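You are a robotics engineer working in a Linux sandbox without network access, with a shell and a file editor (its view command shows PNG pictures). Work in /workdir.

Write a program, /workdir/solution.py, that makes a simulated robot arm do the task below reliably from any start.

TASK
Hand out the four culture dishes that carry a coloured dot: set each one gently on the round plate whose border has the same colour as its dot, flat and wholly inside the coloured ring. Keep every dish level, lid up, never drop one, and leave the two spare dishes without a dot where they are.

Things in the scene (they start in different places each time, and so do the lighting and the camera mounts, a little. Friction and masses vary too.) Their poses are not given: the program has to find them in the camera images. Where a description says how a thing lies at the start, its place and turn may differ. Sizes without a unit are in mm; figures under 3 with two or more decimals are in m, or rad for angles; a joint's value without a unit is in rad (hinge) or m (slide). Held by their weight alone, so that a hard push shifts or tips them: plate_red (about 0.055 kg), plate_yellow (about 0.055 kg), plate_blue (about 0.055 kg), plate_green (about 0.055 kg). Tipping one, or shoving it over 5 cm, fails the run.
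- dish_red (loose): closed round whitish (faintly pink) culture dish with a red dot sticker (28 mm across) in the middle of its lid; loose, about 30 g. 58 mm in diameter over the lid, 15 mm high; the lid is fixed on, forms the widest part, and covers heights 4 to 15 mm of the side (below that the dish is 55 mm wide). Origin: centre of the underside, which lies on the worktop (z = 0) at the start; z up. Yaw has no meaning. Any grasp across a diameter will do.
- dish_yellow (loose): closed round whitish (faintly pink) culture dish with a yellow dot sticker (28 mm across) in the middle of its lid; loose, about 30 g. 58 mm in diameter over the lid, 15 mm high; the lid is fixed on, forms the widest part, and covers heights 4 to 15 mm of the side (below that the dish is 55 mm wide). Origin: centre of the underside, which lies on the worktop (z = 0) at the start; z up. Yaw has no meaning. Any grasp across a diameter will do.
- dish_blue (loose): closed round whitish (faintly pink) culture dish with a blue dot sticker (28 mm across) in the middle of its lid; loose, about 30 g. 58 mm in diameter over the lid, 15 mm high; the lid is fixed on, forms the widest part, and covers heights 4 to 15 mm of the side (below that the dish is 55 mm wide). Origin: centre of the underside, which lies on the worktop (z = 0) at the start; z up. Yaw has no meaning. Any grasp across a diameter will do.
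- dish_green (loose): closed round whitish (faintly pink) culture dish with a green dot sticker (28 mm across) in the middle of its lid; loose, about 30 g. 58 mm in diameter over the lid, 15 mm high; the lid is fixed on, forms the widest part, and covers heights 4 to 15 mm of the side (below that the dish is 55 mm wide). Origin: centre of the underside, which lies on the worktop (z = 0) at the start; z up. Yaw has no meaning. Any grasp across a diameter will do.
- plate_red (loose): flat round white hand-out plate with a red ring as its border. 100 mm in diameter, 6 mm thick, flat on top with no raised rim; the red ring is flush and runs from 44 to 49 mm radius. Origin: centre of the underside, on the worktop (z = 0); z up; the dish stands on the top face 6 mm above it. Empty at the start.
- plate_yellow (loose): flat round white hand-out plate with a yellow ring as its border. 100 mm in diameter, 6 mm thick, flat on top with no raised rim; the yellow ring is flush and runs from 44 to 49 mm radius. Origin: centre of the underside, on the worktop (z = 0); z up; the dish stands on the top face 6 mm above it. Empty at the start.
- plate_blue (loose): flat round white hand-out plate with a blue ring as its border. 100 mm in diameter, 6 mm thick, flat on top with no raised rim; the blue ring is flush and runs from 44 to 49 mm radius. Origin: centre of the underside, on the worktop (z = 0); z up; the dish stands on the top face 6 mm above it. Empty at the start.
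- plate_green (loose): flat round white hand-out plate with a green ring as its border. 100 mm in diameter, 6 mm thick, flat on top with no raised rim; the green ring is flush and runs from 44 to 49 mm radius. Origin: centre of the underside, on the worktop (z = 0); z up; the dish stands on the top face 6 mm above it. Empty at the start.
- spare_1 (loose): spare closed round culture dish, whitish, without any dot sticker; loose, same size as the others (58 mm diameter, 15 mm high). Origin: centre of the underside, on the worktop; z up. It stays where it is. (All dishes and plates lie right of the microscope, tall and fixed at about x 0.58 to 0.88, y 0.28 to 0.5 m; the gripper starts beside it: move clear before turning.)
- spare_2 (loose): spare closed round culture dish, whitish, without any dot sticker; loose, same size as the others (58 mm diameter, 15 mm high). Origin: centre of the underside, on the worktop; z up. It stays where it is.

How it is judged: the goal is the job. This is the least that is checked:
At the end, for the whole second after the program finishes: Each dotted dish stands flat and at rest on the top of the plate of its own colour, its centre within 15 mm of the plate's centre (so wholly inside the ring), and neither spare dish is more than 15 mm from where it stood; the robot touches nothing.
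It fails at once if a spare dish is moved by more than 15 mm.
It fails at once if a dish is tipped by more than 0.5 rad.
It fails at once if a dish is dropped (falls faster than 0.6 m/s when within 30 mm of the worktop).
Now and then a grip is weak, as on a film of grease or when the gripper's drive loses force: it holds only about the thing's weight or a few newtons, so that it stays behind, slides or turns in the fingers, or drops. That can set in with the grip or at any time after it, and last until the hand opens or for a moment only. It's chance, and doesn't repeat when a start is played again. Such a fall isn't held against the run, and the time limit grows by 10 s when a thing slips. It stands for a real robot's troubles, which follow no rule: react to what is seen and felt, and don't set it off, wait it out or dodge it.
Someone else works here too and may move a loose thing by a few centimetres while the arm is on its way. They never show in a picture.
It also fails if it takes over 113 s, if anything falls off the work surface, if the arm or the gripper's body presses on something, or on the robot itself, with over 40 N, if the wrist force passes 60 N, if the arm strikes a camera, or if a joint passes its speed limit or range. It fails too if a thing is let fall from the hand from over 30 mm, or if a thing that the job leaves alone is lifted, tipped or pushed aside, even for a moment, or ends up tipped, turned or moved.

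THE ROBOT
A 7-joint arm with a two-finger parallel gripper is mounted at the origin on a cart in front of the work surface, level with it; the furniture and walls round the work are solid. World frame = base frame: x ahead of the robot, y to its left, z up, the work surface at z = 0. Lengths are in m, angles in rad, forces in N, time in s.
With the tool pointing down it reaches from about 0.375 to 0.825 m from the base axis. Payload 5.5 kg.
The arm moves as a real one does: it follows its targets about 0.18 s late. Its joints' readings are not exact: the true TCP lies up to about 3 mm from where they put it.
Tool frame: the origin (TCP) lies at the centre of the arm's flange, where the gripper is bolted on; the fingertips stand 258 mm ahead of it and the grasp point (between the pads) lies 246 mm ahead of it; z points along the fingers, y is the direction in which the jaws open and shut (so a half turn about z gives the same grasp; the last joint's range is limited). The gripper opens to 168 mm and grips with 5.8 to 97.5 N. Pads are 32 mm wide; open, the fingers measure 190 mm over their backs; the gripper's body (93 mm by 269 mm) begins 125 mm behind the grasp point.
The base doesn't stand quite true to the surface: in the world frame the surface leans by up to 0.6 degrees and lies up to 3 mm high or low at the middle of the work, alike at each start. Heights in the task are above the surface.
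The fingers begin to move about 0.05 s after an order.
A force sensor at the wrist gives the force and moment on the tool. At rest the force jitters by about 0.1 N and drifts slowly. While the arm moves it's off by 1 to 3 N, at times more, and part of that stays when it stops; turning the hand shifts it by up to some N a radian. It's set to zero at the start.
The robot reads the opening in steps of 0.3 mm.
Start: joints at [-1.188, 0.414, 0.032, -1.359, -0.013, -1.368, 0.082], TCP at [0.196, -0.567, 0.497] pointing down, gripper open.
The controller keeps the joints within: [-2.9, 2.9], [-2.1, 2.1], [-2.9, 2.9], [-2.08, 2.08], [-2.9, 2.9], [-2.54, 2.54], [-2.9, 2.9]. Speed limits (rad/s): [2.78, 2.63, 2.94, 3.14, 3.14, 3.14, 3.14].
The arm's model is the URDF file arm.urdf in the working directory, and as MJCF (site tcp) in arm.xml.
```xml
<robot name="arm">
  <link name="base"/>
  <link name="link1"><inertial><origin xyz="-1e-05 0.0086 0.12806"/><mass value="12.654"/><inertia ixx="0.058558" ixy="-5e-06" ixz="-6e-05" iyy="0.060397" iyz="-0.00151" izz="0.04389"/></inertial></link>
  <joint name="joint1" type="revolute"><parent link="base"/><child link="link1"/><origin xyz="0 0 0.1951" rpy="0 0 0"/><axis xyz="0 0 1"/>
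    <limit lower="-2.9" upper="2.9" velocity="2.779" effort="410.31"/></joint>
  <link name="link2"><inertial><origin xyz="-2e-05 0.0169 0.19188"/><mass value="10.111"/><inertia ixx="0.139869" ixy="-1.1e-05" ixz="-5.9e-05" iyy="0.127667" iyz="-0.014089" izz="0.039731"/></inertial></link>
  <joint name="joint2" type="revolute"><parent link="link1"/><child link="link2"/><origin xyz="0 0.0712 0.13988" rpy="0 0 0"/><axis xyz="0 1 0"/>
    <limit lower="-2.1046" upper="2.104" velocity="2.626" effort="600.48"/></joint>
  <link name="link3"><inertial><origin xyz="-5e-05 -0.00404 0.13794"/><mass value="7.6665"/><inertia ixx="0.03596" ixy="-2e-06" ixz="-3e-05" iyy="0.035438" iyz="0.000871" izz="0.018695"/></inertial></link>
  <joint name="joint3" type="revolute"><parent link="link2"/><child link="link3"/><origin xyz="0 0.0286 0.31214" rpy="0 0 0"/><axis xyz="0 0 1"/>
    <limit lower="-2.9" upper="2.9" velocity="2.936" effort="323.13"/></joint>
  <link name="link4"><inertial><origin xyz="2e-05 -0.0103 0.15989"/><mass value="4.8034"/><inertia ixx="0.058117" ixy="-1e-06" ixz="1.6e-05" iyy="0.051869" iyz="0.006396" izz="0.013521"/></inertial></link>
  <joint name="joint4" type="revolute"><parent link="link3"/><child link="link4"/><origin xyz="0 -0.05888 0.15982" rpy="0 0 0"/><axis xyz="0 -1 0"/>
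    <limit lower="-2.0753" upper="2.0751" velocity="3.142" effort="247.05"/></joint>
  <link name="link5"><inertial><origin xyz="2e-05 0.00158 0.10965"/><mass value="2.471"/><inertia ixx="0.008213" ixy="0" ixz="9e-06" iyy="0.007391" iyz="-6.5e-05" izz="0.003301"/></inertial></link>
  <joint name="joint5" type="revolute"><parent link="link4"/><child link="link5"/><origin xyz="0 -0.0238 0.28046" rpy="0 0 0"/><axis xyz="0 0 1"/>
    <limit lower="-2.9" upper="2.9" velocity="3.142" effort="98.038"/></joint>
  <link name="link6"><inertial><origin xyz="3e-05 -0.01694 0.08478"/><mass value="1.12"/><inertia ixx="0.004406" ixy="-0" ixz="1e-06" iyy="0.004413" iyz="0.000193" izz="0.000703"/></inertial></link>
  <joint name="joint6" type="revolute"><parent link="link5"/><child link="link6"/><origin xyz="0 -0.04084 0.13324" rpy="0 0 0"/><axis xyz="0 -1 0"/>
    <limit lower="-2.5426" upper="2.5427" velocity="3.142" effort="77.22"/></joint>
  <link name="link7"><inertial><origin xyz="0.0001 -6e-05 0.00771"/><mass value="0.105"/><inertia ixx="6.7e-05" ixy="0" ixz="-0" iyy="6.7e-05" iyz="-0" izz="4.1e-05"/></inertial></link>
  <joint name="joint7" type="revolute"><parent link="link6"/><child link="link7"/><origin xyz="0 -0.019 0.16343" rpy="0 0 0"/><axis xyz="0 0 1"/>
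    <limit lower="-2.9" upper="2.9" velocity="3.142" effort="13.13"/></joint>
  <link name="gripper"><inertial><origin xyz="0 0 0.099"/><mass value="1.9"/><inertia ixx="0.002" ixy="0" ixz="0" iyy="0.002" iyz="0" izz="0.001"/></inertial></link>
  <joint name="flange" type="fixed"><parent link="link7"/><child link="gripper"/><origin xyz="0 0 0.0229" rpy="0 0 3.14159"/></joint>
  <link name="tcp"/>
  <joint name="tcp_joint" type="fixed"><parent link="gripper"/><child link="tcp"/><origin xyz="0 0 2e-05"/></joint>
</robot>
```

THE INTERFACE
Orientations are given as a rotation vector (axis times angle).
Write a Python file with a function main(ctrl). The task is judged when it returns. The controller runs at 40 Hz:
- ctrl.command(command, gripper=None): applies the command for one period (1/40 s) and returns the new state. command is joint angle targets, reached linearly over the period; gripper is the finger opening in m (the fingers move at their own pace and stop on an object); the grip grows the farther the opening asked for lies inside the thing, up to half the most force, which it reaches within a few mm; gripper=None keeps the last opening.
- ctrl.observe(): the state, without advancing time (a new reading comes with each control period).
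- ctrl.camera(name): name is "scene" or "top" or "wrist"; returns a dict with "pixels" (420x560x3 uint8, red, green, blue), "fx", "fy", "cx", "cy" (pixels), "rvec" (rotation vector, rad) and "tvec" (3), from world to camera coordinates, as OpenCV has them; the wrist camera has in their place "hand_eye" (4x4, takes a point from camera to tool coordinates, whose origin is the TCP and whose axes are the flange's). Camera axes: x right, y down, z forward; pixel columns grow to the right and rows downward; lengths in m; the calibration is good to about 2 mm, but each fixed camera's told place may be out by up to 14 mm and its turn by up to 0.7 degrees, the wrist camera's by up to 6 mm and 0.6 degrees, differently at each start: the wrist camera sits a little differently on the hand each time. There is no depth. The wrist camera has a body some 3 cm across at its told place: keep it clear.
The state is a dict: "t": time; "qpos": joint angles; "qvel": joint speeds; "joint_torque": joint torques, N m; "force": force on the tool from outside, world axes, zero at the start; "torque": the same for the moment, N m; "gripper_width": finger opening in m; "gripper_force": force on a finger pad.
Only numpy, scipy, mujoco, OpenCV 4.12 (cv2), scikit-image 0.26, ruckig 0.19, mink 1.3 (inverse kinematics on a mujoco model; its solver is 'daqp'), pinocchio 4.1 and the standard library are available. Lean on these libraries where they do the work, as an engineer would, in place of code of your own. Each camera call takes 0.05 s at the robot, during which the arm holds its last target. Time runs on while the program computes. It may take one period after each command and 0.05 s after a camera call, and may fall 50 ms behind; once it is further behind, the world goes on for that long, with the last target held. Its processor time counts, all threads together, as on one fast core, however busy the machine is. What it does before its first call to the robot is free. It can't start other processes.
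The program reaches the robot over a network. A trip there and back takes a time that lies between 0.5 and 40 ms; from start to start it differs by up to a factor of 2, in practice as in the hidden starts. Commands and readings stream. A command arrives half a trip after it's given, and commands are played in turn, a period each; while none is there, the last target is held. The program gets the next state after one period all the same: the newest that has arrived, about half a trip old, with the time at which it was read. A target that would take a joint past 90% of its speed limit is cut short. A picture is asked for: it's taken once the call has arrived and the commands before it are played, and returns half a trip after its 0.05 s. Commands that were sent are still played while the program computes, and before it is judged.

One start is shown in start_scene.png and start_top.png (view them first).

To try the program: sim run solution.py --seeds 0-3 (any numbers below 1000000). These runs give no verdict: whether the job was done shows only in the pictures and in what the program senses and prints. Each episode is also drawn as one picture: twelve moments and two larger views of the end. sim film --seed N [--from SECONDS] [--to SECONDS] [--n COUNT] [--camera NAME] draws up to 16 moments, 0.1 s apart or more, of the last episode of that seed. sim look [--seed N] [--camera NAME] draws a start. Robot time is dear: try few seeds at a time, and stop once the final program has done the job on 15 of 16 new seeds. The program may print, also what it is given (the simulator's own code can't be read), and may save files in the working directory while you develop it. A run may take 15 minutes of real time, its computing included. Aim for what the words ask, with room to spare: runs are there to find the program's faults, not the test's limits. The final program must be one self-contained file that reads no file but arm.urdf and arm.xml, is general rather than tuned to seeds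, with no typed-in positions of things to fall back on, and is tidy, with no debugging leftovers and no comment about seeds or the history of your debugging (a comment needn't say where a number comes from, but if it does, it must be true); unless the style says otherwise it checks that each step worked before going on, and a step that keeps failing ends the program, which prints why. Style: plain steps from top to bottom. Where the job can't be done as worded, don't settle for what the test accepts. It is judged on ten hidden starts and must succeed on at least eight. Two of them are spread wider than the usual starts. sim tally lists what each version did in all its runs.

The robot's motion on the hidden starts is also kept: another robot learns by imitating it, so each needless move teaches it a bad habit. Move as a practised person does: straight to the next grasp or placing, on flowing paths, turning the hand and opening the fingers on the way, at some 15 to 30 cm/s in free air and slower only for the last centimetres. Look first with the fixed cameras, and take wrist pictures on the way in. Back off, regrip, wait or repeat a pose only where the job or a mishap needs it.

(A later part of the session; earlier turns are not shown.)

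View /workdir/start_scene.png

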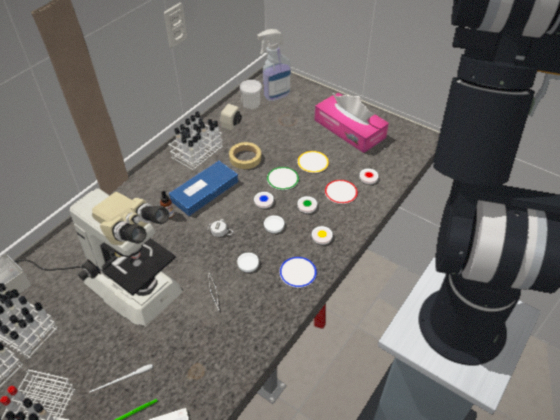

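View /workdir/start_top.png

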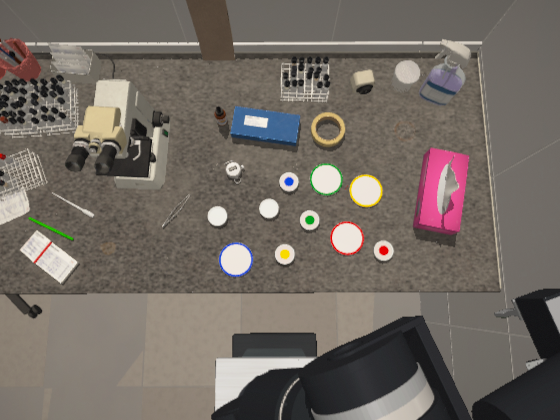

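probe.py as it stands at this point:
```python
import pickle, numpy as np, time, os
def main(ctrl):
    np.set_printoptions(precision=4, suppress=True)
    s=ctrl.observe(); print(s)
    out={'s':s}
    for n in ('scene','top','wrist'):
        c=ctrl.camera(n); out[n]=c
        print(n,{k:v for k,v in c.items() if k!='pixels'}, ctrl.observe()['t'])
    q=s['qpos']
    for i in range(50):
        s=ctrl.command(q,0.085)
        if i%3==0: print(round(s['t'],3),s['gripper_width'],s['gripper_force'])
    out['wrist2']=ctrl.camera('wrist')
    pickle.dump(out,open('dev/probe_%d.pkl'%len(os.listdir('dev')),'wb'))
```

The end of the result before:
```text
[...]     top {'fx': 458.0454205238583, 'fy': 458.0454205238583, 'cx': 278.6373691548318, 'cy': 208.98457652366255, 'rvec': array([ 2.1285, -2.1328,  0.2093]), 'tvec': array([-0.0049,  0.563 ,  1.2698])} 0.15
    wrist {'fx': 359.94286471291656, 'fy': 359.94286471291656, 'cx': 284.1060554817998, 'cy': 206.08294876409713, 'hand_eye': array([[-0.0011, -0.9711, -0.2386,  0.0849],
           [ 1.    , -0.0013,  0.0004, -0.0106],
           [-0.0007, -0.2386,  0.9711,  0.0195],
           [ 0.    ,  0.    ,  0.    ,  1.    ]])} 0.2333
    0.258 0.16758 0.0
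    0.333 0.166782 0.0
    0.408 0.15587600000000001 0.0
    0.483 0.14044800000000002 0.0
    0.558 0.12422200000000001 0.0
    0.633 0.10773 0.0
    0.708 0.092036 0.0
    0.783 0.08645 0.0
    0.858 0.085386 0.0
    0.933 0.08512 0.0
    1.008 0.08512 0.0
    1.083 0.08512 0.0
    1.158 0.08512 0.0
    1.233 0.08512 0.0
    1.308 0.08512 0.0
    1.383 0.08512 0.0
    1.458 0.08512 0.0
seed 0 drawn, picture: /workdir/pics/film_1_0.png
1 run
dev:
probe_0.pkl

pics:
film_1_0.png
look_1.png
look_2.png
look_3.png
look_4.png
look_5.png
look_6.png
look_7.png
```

```bash
cd /workdir; cat > dev/a.py <<'E'
import pickle,cv2,numpy as np,mujoco
np.set_printoptions(precision=3,suppress=True)
d=pickle.load(open('dev/probe_0.pkl','rb'))
for n in('scene','top'):
    c=d[n];R=cv2.Rodrigues(c['rvec'])[0];print(n,-R.T@c['tvec'],R[2])
# ortho
c=d['top'];R=cv2.Rodrigues(c['rvec'])[0]
def ortho(c):
    R=cv2.Rodrigues(c['rvec'])[0]
    X,Y=np.meshgrid(np.arange(1.0,.25,-.001),np.arange(.6,-.7,-.001),indexing='ij')
    P=np.stack([X,Y,0*X+.008],-1)@R.T+c['tvec']
    im=cv2.remap(c['pixels'],(P[...,0]/P[...,2]*c['fx']+c['cx']).astype('f'),(P[...,1]/P[...,2]*c['fy']+c['cy']).astype('f'),cv2.INTER_CUBIC)[...,::-1].copy()
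    for x in np.arange(.3,1,.1): cv2.putText(im,'%.1f-'%x,(0,int((1-x)*1000)+4),0,.5,(0,255,255))
    for y in np.arange(-.6,.6,.1): cv2.putText(im,'|%.1f'%y,(int((.6-y)*1000),740),0,.5,(0,255,255))
    return im
cv2.imwrite('m.png',np.vstack([ortho(d['top']),ortho(d['scene'])]))
cv2.imwrite('m2.png',cv2.resize(np.hstack([d['wrist']['pixels'],d['wrist2']['pixels']])[...,::-1],None,fx=1.5,fy=1.5))
m=mujoco.MjModel.from_xml_path('arm.xml');D=mujoco.MjData(m);D.qpos[:]=d['s']['qpos'];mujoco.mj_kinematics(m,D)
print(D.site_xpos,D.site_xmat.reshape(3,3),D.xpos)
E
python dev/a.py
```

View /workdir/m.png

View /workdir/m2.png

View /workdir/pics/film_1_0.png

```text
scene [-0.041  0.842  1.187] [ 0.36  -0.564 -0.743]
top [0.322 0.01  1.351] [ 0.183 -0.012 -0.983]
[[ 0.196 -0.567  0.496]] [[ 0.327 -0.945 -0.   ]
 [-0.945 -0.327  0.001]
 [-0.001 -0.    -1.   ]] [[ 0.     0.     0.   ]
 [ 0.     0.     0.195]
 [ 0.066  0.027  0.335]
 [ 0.139 -0.079  0.621]
 [ 0.11  -0.163  0.766]
 [ 0.198 -0.424  0.709]
 [ 0.214 -0.56   0.682]
 [ 0.196 -0.567  0.519]
 [ 0.196 -0.567  0.496]]
```

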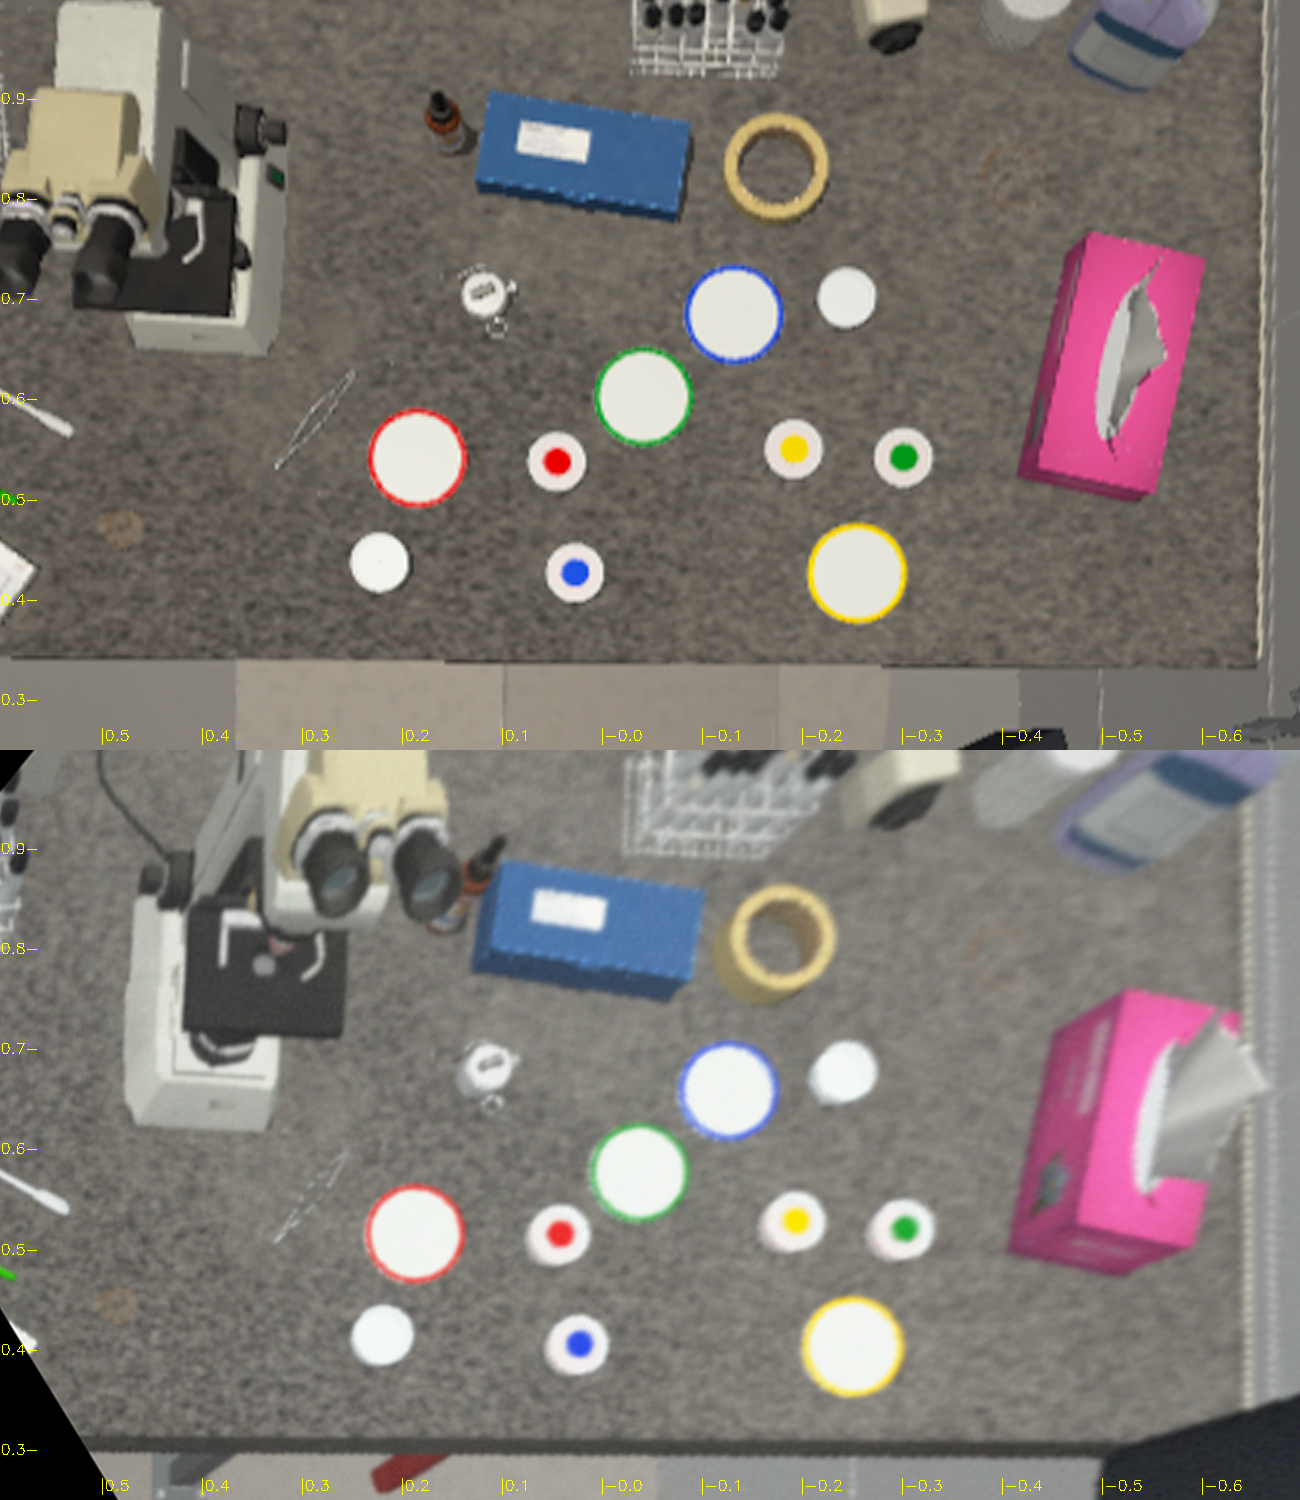

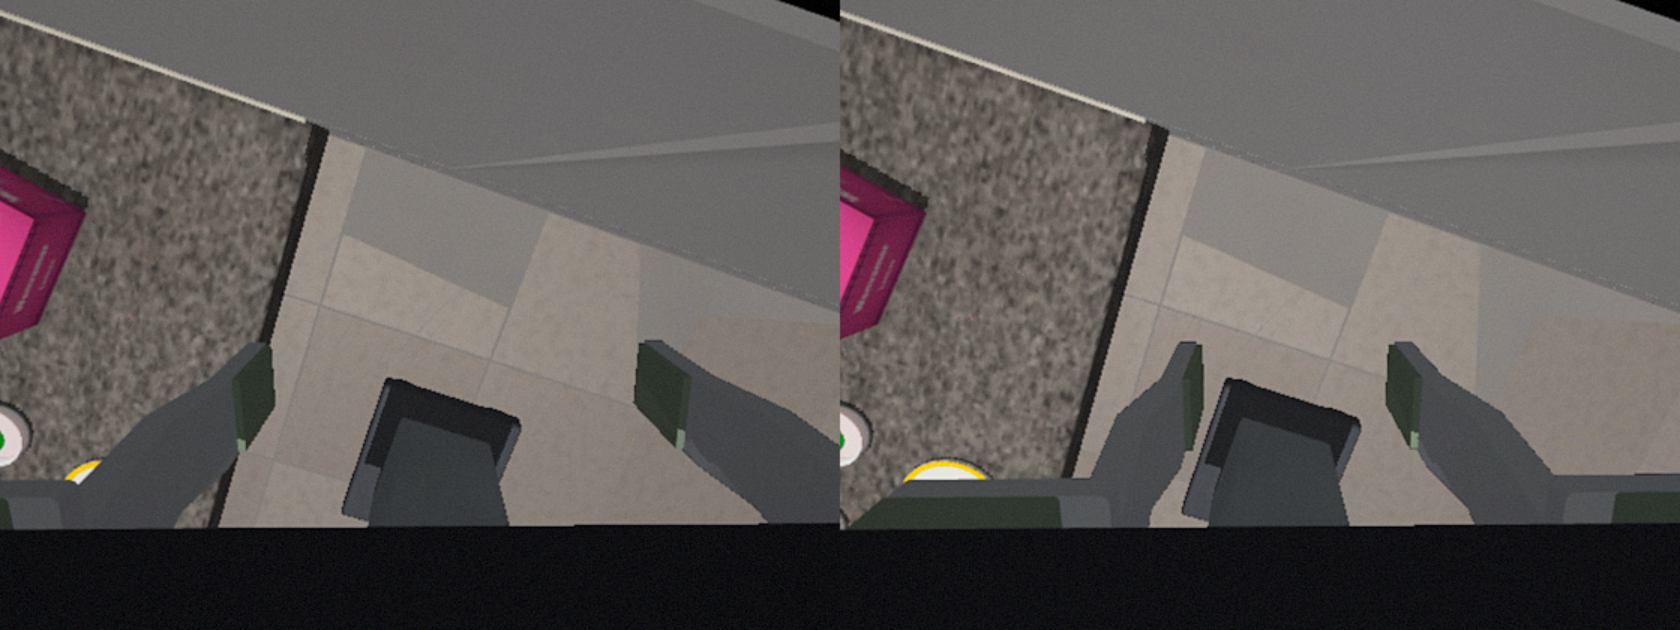

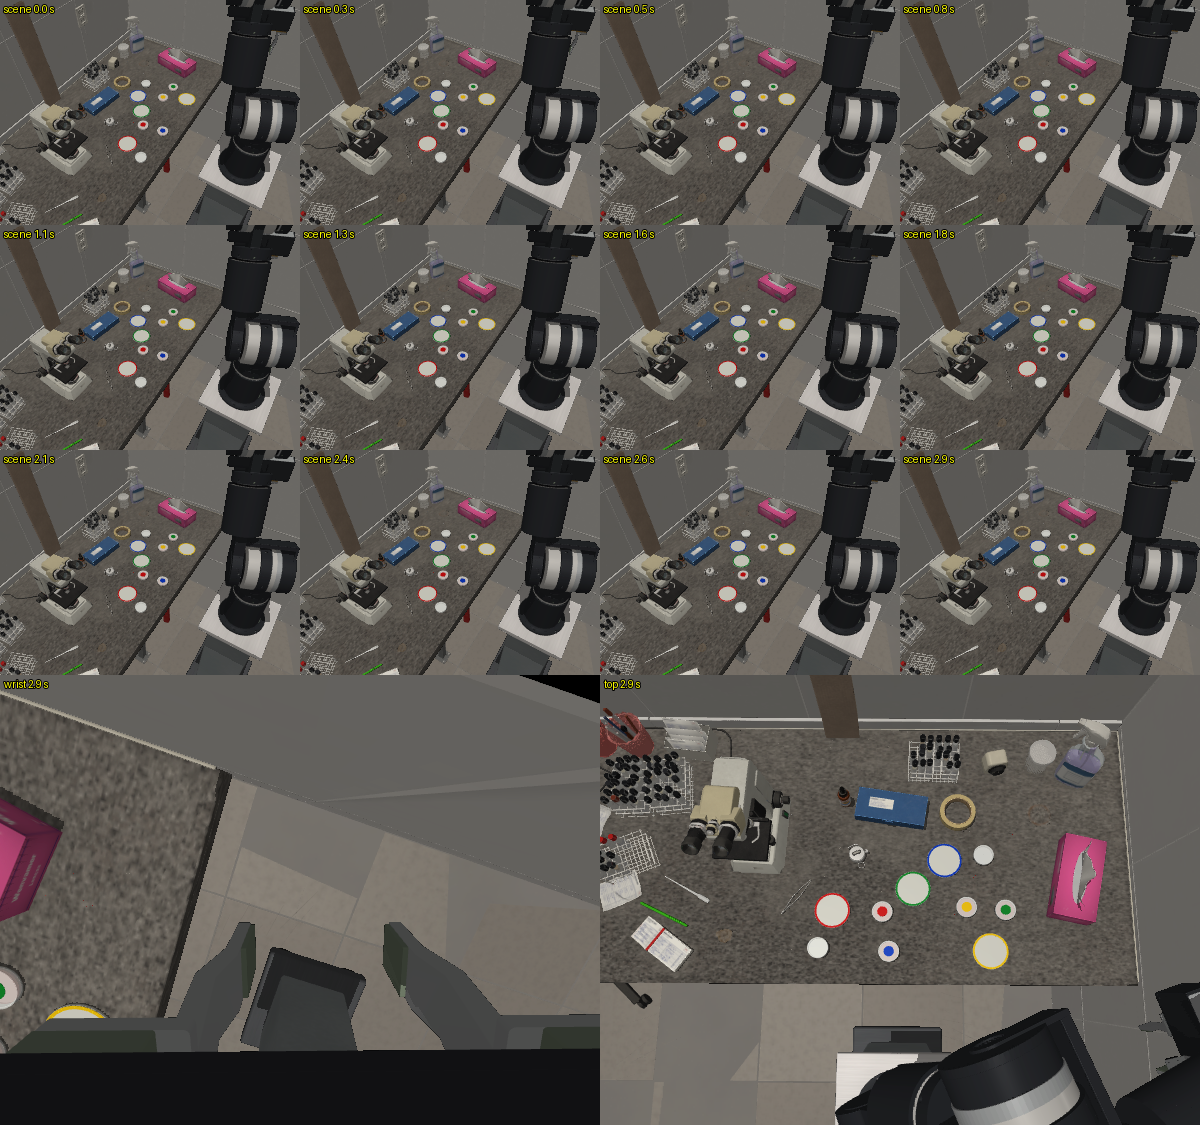

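```bash
cd /workdir; cat > probe.py <<'E'
import pickle, numpy as np, os, cv2, mujoco, mink
from scipy.spatial.transform import Rotation as Rot
m=mujoco.MjModel.from_xml_path('arm.xml'); D=mujoco.MjData(m)
def fk(q):
    D.qpos[:]=q; mujoco.mj_kinematics(m,D); R=D.site_xmat[0].reshape(3,3).copy()
    return D.site_xpos[0]+.258*R[:,2],R
def main(ctrl):
    s=ctrl.observe(); log=[]; pics=[]
    cfg=mink.Configuration(m,s['qpos'].copy())
    ft=mink.FrameTask('tcp','site',1,1); pt=mink.PostureTask(m,[0,0,.01,0,0,0,0]); pt.set_target(np.zeros(7))
    p,R=fk(s['qpos']); cur=np.r_[p,np.arctan2(R[1,0],R[0,0])]; G=[.168]
    def pic(n,tag):
        a=ctrl.observe(); c=ctrl.camera(n); b=ctrl.observe(); pics.append(dict(name=n,tag=tag,cam=c,before=a,after=b,i=len(log))); return c
    def cmd(x):
        c,s_=np.cos(x[3]),np.sin(x[3]); R=np.array([[c,s_,0],[s_,-c,0],[0,0,-1]])
        ft.set_target(mink.SE3.from_rotation_and_translation(mink.SO3.from_matrix(R),x[:3]+[0,0,.258]))
        for _ in range(2): cfg.integrate_inplace(mink.solve_ik(cfg,[ft,pt],.025,'daqp',damping=1e-3),.025)
        s=ctrl.command(cfg.q.copy(),G[0]); log.append(dict(s,x=x.copy(),qc=cfg.q.copy(),g=G[0])); cur[:]=x; return s
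    def go(x,T,shots=()):
        a=cur.copy(); x=np.array(x,float); n=int(T*40)
        for i in range(1,n+1):
            u=i/n; cmd(a+(x-a)*(10*u**3-15*u**4+6*u**5))
            if i in [int(k*n) for k in shots]: pic('wrist','moving')
    def wait(T):
        for _ in range(int(T*40)): cmd(cur.copy())
    def touch(v=.008,lim=-.008):
        f0=log[-1]['force'][2]
        while cur[2]>lim:
            s=cmd(cur-[0,0,v/40,0])
            if s['force'][2]-f0>3: break
        z=fk(s['qpos'])[0]; print('touch',z.round(4),cur.round(4),s['force'].round(1))
        go(cur+[0,0,.003,0],.1)
    top=pic('top','start'); pic('scene','start'); pic('wrist','start')
    sc=pics[1]['cam']
    def dot(c,lo,hi):
        h=cv2.cvtColor(c['pixels'],cv2.COLOR_RGB2HSV); k=cv2.inRange(h,(lo,130,90),(hi,255,255))
        n,l,st,ce=cv2.connectedComponentsWithStats(k)
        ok=[i for i in range(1,n) if 40<st[i,4]<140 and st[i,2]<15 and st[i,3]<15 and st[i,4]>.6*st[i,2]*st[i,3]]
        u=ce[ok[0]]; R=cv2.Rodrigues(c['rvec'])[0]; C=-R.T@c['tvec']; d=R.T@[(u[0]-c['cx'])/c['fx'],(u[1]-c['cy'])/c['fy'],1]
        return C+d*(.015-C[2])/d[2]
    G[0]=.085
    go([.45,-.3,.2,-.8],2.2,(.5,.8)); wait(.5); pic('wrist','still')
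    go([.53,-.18,.06,0],1.5,(.4,.7)); wait(.5); pic('wrist','still')
    go([.63,-.23,.06,0],1); go([.63,-.23,.010,0],.7); wait(.4); pic('wrist','still'); touch()
    go([.63,-.23,.06,0],.6)
    go([.43,-.11,.06,.8],1.6,(.3,.6)); go([.43,-.11,.010,.8],.7); wait(.4); pic('wrist','still'); touch()
    go([.43,-.11,.06,.8],.6)
    go([.62,.09,.06,0],1.8,(.3,.6)); wait(.4);pic('wrist','still'); pic('top','mid'); pic('scene','mid'); go([.62,.09,.010,0],.7); wait(.4); pic('wrist','still'); touch()
    go([.62,.09,.06,0],.6)
    d=(dot(top,0,6)+dot(sc,0,6))/2; print(d)
    G[0]=.1
    go([d[0],d[1],.06,0],1); wait(.4); pic('wrist','still')
    go([d[0],d[1],.03,0],.5); wait(.4); pic('wrist','still')
    go([d[0],d[1],.012,0],.5); wait(.3); touch(); wait(.4);pic('wrist','still')
    for g in (.06,.058,.057,.056,.055,.053,.056):
        G[0]=g; wait(.6 if g==.06 else .3); print(g,log[-1]['gripper_width'],log[-1]['gripper_force'],log[-1]['force'].round(1))
    pic('wrist','held')
    go([d[0],d[1],.05,0],.7); wait(.3); pic('wrist','held')
    go([d[0]+.002,d[1]+.14,.05,0],1,(.5,)); wait(.4); pic('wrist','held')
    go(cur-[0,0,.032,0],.6); touch(.015); wait(.3); pic('wrist','held'); G[0]=.085; wait(.5)
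    go(cur+[0,0,.05,0],.7); wait(.3); pic('wrist','placed'); pic('top','end'); pic('scene','end')
    pickle.dump(dict(log=log,pics=pics),open('dev/run0.pkl','wb'))
E
sim run probe.py --seeds 0
```

```text
seed 0: ran (34.93 s, 0.07 s of it while the program computed)
  peaks (forces smoothed over 0.04 s; joint_speed as a share of its limit): {'wrist_N': 50.73, 'joint_speed': 0.37}
  printed:
    touch [ 0.63   -0.23    0.0055] [ 0.63   -0.23    0.0038  0.    ] [-3.4  1.8 12.8]
    touch [ 0.43   -0.11    0.0037] [ 0.43  -0.11   0.002  0.8  ] [-4.9  1.1 21.3]
    touch [0.62  0.09  0.002] [6.2e-01 9.0e-02 4.0e-04 0.0e+00] [-3.   0.5  9.1]
    [0.52537198 0.04379256 0.015     ]
    touch [0.5254 0.0438 0.0024] [0.5254 0.0438 0.0008 0.    ] [-1.9 -0.2  3.8]
    0.06 0.060116 0.0 [-1.7 -0.9 -0.2]
    0.058 0.058254 6.6722846031188965 [-1.6 -0.7 -0.3]
    0.057 0.057722 30.62952697277069 [-1.7 -0.6 -0. ]
    0.056 0.057456 48.75027934089303 [-1.7 -0.7  0. ]
    0.055 0.057456 48.75056840479374 [-1.7 -0.8 -0.2]
    0.053 0.057456 48.74985063448548 [-1.7 -0.9 -0.3]
    0.056 0.057456 48.749732952564955 [-1.8 -0.8 -0.3]
    touch [0.5274 0.1838 0.0076] [0.5274 0.1838 0.0045 0.    ] [-4.3  0.5 25.6]
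seed 0 drawn, picture: /workdir/pics/film_2_0.png
1 run
```

```bash
cd /workdir; cat > dev/b.py <<'E'
import pickle,cv2,numpy as np,sys
sys.path.insert(0,'.')
from probe import fk
np.set_printoptions(precision=2,suppress=True,linewidth=150)
d=pickle.load(open('dev/run0.pkl','rb'));L=d['log']
W=[p for p in d['pics'] if p['name']=='wrist']
ims=[]
for k,p in enumerate(W):
    im=p['cam']['pixels'][...,::-1].copy();cv2.putText(im,f"{k} {p['tag']}",(5,410),0,.7,(0,255,255));ims.append(im)
    print(k,p['tag'],round(p['before']['t'],4),round(p['after']['t'],4),round(L[min(p['i'],len(L)-1)]['t'],4))
while len(ims)%4: ims.append(0*im)
M=np.vstack([np.hstack(ims[i:i+4]) for i in range(0,len(ims),4)])
cv2.imwrite('m.png',M[:1260]);cv2.imwrite('m2.png',M[1260:])
F=np.array([l['force'][2] for l in L])
for i in np.where((F[1:]>3)&(F[:-1]<=3))[0]:
    print()
    for l in L[i-3:i+12]: print(round(l['t'],3),round(l['x'][2]*1e3,2),round(fk(l['qpos'])[0][2]*1e3,2),l['force'])
t=np.array([l['t'] for l in L]);X=np.array([l['x'][:3] for l in L]);P=np.array([fk(l['qpos'])[0] for l in L])
print(np.c_[t,X*1e3,P*1e3,[l['force'] for l in L]][20:180:3])
E
python dev/b.py
```

View /workdir/m.png

View /workdir/m2.png

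```text
0 start 0.15 0.2333 0.2583
1 moving 1.3333 1.4083 1.4333
2 moving 2.0583 2.1417 2.1667
3 still 3.0917 3.175 3.2
4 moving 3.775 3.8583 3.8833
5 moving 4.3083 4.3917 4.4167
6 still 5.3417 5.425 5.45
7 still 7.525 7.6083 7.6333
8 moving 9.5583 9.6417 9.6667
9 moving 10.1167 10.1917 10.2167
10 still 11.9417 12.025 12.05
11 moving 14.25 14.3333 14.3583
12 moving 14.8833 14.9667 14.9917
13 still 16.0917 16.175 16.3667
14 still 17.4417 17.525 17.55
15 still 20.825 20.9 20.925
16 still 21.8 21.8833 21.9083
17 still 24.5833 24.6667 24.6917
18 held 27.0667 27.15 27.175
19 held 28.15 28.2333 28.2583
20 moving 28.7333 28.8167 28.8417
21 held 29.7167 29.8 29.825
22 held 31.7 31.7833 31.8083
23 placed 33.2833 33.3667 33.2833

8.283 4.6 6.26 [-1.72 -0.65 -0.02]
8.308 4.4 6.03 [-1.88 -0.75  0.14]
8.333 4.2 5.82 [-1.72 -1.08  0.29]
8.358 4.0 5.61 [-1.79 -1.06  0.14]
8.383 3.8 5.46 [-3.44  1.75 12.81]
8.408 4.11 5.43 [-4.    3.27 22.31]
8.433 5.3 5.43 [-3.78  2.95 21.09]
8.458 6.49 5.43 [-4.86  3.48 21.01]
8.483 6.8 5.43 [-5.31  3.54 20.64]
8.508 6.84 5.43 [-5.09  3.45 20.  ]
8.533 7.07 5.43 [-4.99  3.22 19.54]
8.558 7.65 5.43 [-4.9   3.04 19.27]
8.583 8.69 5.43 [-4.94  3.05 19.13]
8.608 10.23 5.43 [-4.97  2.95 19.23]
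8.633 12.31 5.43 [-4.92  2.97 19.06]

12.925 2.8 4.43 [-1.68 -1.99 -0.06]
12.95 2.6 4.23 [-1.75 -2.05  0.06]
12.975 2.4 4.03 [-1.53 -2.01  0.07]
13.0 2.2 3.83 [-1.6  -1.99  0.09]
13.025 2.0 3.69 [-4.89  1.1  21.28]
13.05 2.31 3.63 [-6.4   3.64 40.78]
13.075 3.5 3.61 [-7.87  4.75 47.09]
13.1 4.69 3.61 [-8.97  5.08 46.58]
13.125 5.0 3.61 [-9.59  5.33 46.45]
13.15 5.04 3.61 [-9.26  5.17 45.57]
13.175 5.28 3.61 [-9.07  4.93 44.78]
13.2 5.88 3.61 [-8.86  4.68 44.21]
13.225 6.95 3.62 [-8.81  4.46 43.75]
13.25 8.55 3.62 [-8.63  4.52 43.41]
13.275 10.69 3.62 [-8.52  4.49 43.01]

18.625 1.2 2.83 [-1.82 -0.4  -0.25]
18.65 1.0 2.63 [-1.75 -0.46 -0.18]
18.675 0.8 2.42 [-1.6  -0.51 -0.01]
18.7 0.6 2.22 [-1.6  -0.69 -0.15]
18.725 0.4 2.04 [-3.02  0.55  9.14]
18.75 0.71 1.99 [-5.23  3.32 22.67]
18.775 1.9 1.98 [-5.7   4.46 25.8 ]
18.8 3.09 1.98 [-5.43  4.32 25.73]
18.825 3.4 1.98 [-5.37  4.18 26.  ]
18.85 3.44 1.98 [-5.37  4.11 26.01]
18.875 3.69 1.98 [-5.42  4.09 25.89]
18.9 4.31 1.98 [-5.37  4.08 25.84]
18.925 5.41 1.98 [-5.41  4.06 25.9 ]
18.95 7.05 1.98 [-5.35  4.08 25.86]
18.975 9.26 1.98 [-5.46  4.   25.86]

23.983 1.6 3.21 [-1.66 -0.62 -0.14]
24.008 1.4 3.0 [-1.82 -0.61 -0.12]
24.033 1.2 2.81 [-1.66 -0.64 -0.27]
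24.058 1.0 2.6 [-1.63 -0.61 -0.44]
24.083 0.8 2.41 [-1.92 -0.17  3.79]
24.108 1.11 2.34 [-4.65  3.73 24.62]
24.133 2.3 2.3 [-5.25  6.47 33.84]
24.158 3.49 2.3 [-5.18  6.44 34.52]
24.183 3.8 2.3 [-6.47  6.18 35.69]
24.208 3.8 2.3 [-6.82  6.03 35.8 ]
24.233 3.8 2.3 [-6.85  5.91 35.72]
24.258 3.8 2.3 [-6.77  5.89 35.64]
24.283 3.8 2.3 [-6.74  5.96 35.7 ]
24.308 3.8 2.3 [-6.85  5.85 35.67]
24.333 3.8 2.3 [-6.74  5.82 35.74]

31.2 6.0 9.04 [-1.54 -0.53 -0.17]
31.225 5.62 8.67 [-1.26 -0.62 -0.28]
31.25 5.25 8.29 [-1.28 -0.5  -0.59]
31.275 4.87 7.92 [-1.42 -0.37 -0.58]
31.3 4.5 7.58 [-4.3   0.46 25.57]
31.325 4.81 7.47 [-7.34  1.52 46.76]
31.35 6.0 7.41 [-8.7   1.97 52.38]
31.375 7.19 7.4 [-10.33   1.5   51.31]
31.4 7.5 7.4 [-11.48   1.05  51.22]
31.425 7.5 7.4 [-11.63   0.8   50.76]
31.45 7.5 7.4 [-11.3    0.8   50.21]
31.475 7.5 7.4 [-11.12   0.79  49.75]
31.5 7.5 7.4 [-11.     0.77  49.45]
31.525 7.5 7.4 [-10.93   0.72  49.2 ]
31.55 7.5 7.4 [-10.89   0.7   49.21]
[[   0.76  219.33 -542.3   234.51  203.2  -561.18  237.86   -1.44   -1.42    0.49]
 [   0.83  228.73 -532.42  233.1   208.34 -555.09  236.41   -1.4    -0.79    0.17]
 [   0.91  239.73 -520.87  231.46  214.93 -547.5   235.12   -0.95   -0.88   -0.69]
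 [   0.98  252.18 -507.8   229.59  223.19 -538.6   233.98   -1.06   -0.86   -0.65]
 [   1.06  265.89 -493.39  227.54  232.81 -528.23  232.73   -0.77    0.04    0.06]
 [   1.13  280.64 -477.9   225.34  243.6  -516.44  231.26   -0.3     0.09   -0.24]
 [   1.21  296.16 -461.59  223.01  255.46 -503.37  229.55   -0.34    0.23   -0.21]
 [   1.28  312.18 -444.77  220.62  269.03 -488.9   227.59   -1.79   -0.27    0.18]
 [   1.43  328.4  -427.73  218.19  300.35 -456.6   223.17    0.77    0.02   -0.59]
 [   1.51  344.52 -410.8   215.78  313.87 -442.21  221.48    1.52    2.05   -0.56]
 [   1.58  360.24 -394.28  213.43  323.91 -432.04  220.2    -0.92   -0.08    0.42]
 [   1.66  375.28 -378.49  211.18  334.9  -420.48  218.21   -1.36   -1.02    0.47]
 [   1.73  389.36 -363.69  209.07  348.61 -405.8   215.84   -0.24    0.2    -0.2 ]
 [   1.81  402.26 -350.15  207.14  363.73 -389.91  213.62   -0.73    0.61   -0.69]
 [   1.88  413.76 -338.07  205.42  378.61 -374.35  211.58    0.14    0.22   -0.36]
 [   1.96  423.71 -327.62  203.93  392.48 -359.87  210.07    0.51   -0.19   -0.66]
 [   2.03  432.   -318.91  202.69  405.16 -346.81  209.43    0.4     0.81    0.2 ]
 [   2.19  438.59 -311.98  201.71  426.62 -323.06  206.69    0.34    1.56   -0.06]
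 [   2.27  443.52 -306.81  200.97  431.87 -316.14  204.68   -0.19    1.34    0.36]
 [   2.34  446.88 -303.28  200.47  435.32 -311.97  202.8    -0.69    0.54   -0.61]
 [   2.42  448.87 -301.19  200.17  439.35 -308.74  201.63   -0.58    0.2    -0.28]
 [   2.49  449.78 -300.23  200.03  443.14 -305.96  200.88   -0.76    0.04   -0.67]
 [   2.57  450.   -300.    200.    445.98 -303.66  200.36   -0.17    0.26   -0.01]
 [   2.64  450.   -300.    200.    447.69 -302.24  200.08   -0.23    0.36   -0.28]
 [   2.72  450.   -300.    200.    448.6  -301.45  200.01   -0.6     0.51   -0.55]
 [   2.79  450.   -300.    200.    449.1  -300.96  200.03   -0.68    0.26   -0.26]
 [   2.87  450.   -300.    200.    449.31 -300.83  200.09   -0.91   -0.15   -0.1 ]
 [   2.94  450.   -300.    200.    449.46 -300.74  200.12   -0.54    0.07   -0.1 ]
 [   3.02  450.   -300.    200.    449.6  -300.6   200.11   -0.81   -0.18   -0.  ]
 [   3.09  450.   -300.    200.    449.72 -300.45  200.08   -0.51    0.27   -0.19]
 [   3.25  450.09 -299.86  199.84  449.91 -300.22  200.03   -0.53   -0.09   -0.06]
 [   3.33  450.68 -298.97  198.8   449.95 -300.15  200.01   -0.56   -0.13   -0.18]
 [   3.4   452.13 -296.81  196.27  450.02 -300.01  199.95   -1.09   -0.13    0.09]
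 [   3.48  454.63 -293.05  191.89  451.01 -299.98  199.77   -1.24    0.12    0.06]
 [   3.55  458.28 -287.58  185.51  453.08 -299.75  199.11   -0.57   -0.72    0.41]
 [   3.62  463.05 -280.43  177.17  454.63 -297.87  196.14   -1.44   -1.37    0.31]
 [   3.7   468.81 -271.78  167.08  456.71 -292.92  190.4    -1.61   -1.31    0.88]
 [   3.77  475.4  -261.91  155.56  460.62 -285.82  182.78   -1.19   -0.85    0.72]
 [   3.93  482.55 -251.18  143.04  471.14 -268.43  163.72   -0.83    1.5    -1.99]
 [   4.01  490.   -240.    130.    474.69 -262.55  157.02   -1.61    0.36    0.15]
 [   4.08  497.45 -228.82  116.96  479.97 -257.    149.59   -1.28   -2.06    1.18]
 [   4.16  504.6  -218.09  104.44  486.26 -248.41  139.28   -1.36   -2.51    0.31]
 [   4.23  511.19 -208.22   92.92  493.1  -237.63  127.01   -1.55   -1.31    0.46]
 [   4.31  516.95 -199.57   82.83  500.06 -226.4   114.25   -1.28   -0.04   -0.52]
 [   4.47  521.72 -192.42   74.49  512.26 -205.52   90.52   -0.63    1.69   -2.23]
 [   4.54  525.37 -186.95   68.11  515.44 -199.93   84.01   -1.57    0.21   -0.82]
 [   4.62  527.87 -183.19   63.73  519.71 -195.13   78.69   -1.77   -1.29    0.18]
 [   4.69  529.32 -181.03   61.2   524.08 -189.14   72.95   -1.71   -1.09    0.16]
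 [   4.77  529.91 -180.14   60.16  527.35 -183.85   67.48   -1.47   -0.37   -0.32]
 [   4.84  530.   -180.     60.    528.5  -181.3    63.29   -1.19   -0.47   -0.53]
 [   4.92  530.   -180.     60.    528.24 -180.05   60.61   -1.2    -0.21   -0.51]
 [   4.99  530.   -180.     60.    527.49 -179.72   59.33   -1.46   -0.66   -0.28]
 [   5.07  530.   -180.     60.    527.21 -179.76   59.07   -2.02   -0.76   -0.54]
 [   5.14  530.   -180.     60.    528.14 -180.03   59.56   -2.09   -0.97   -0.63]]
```

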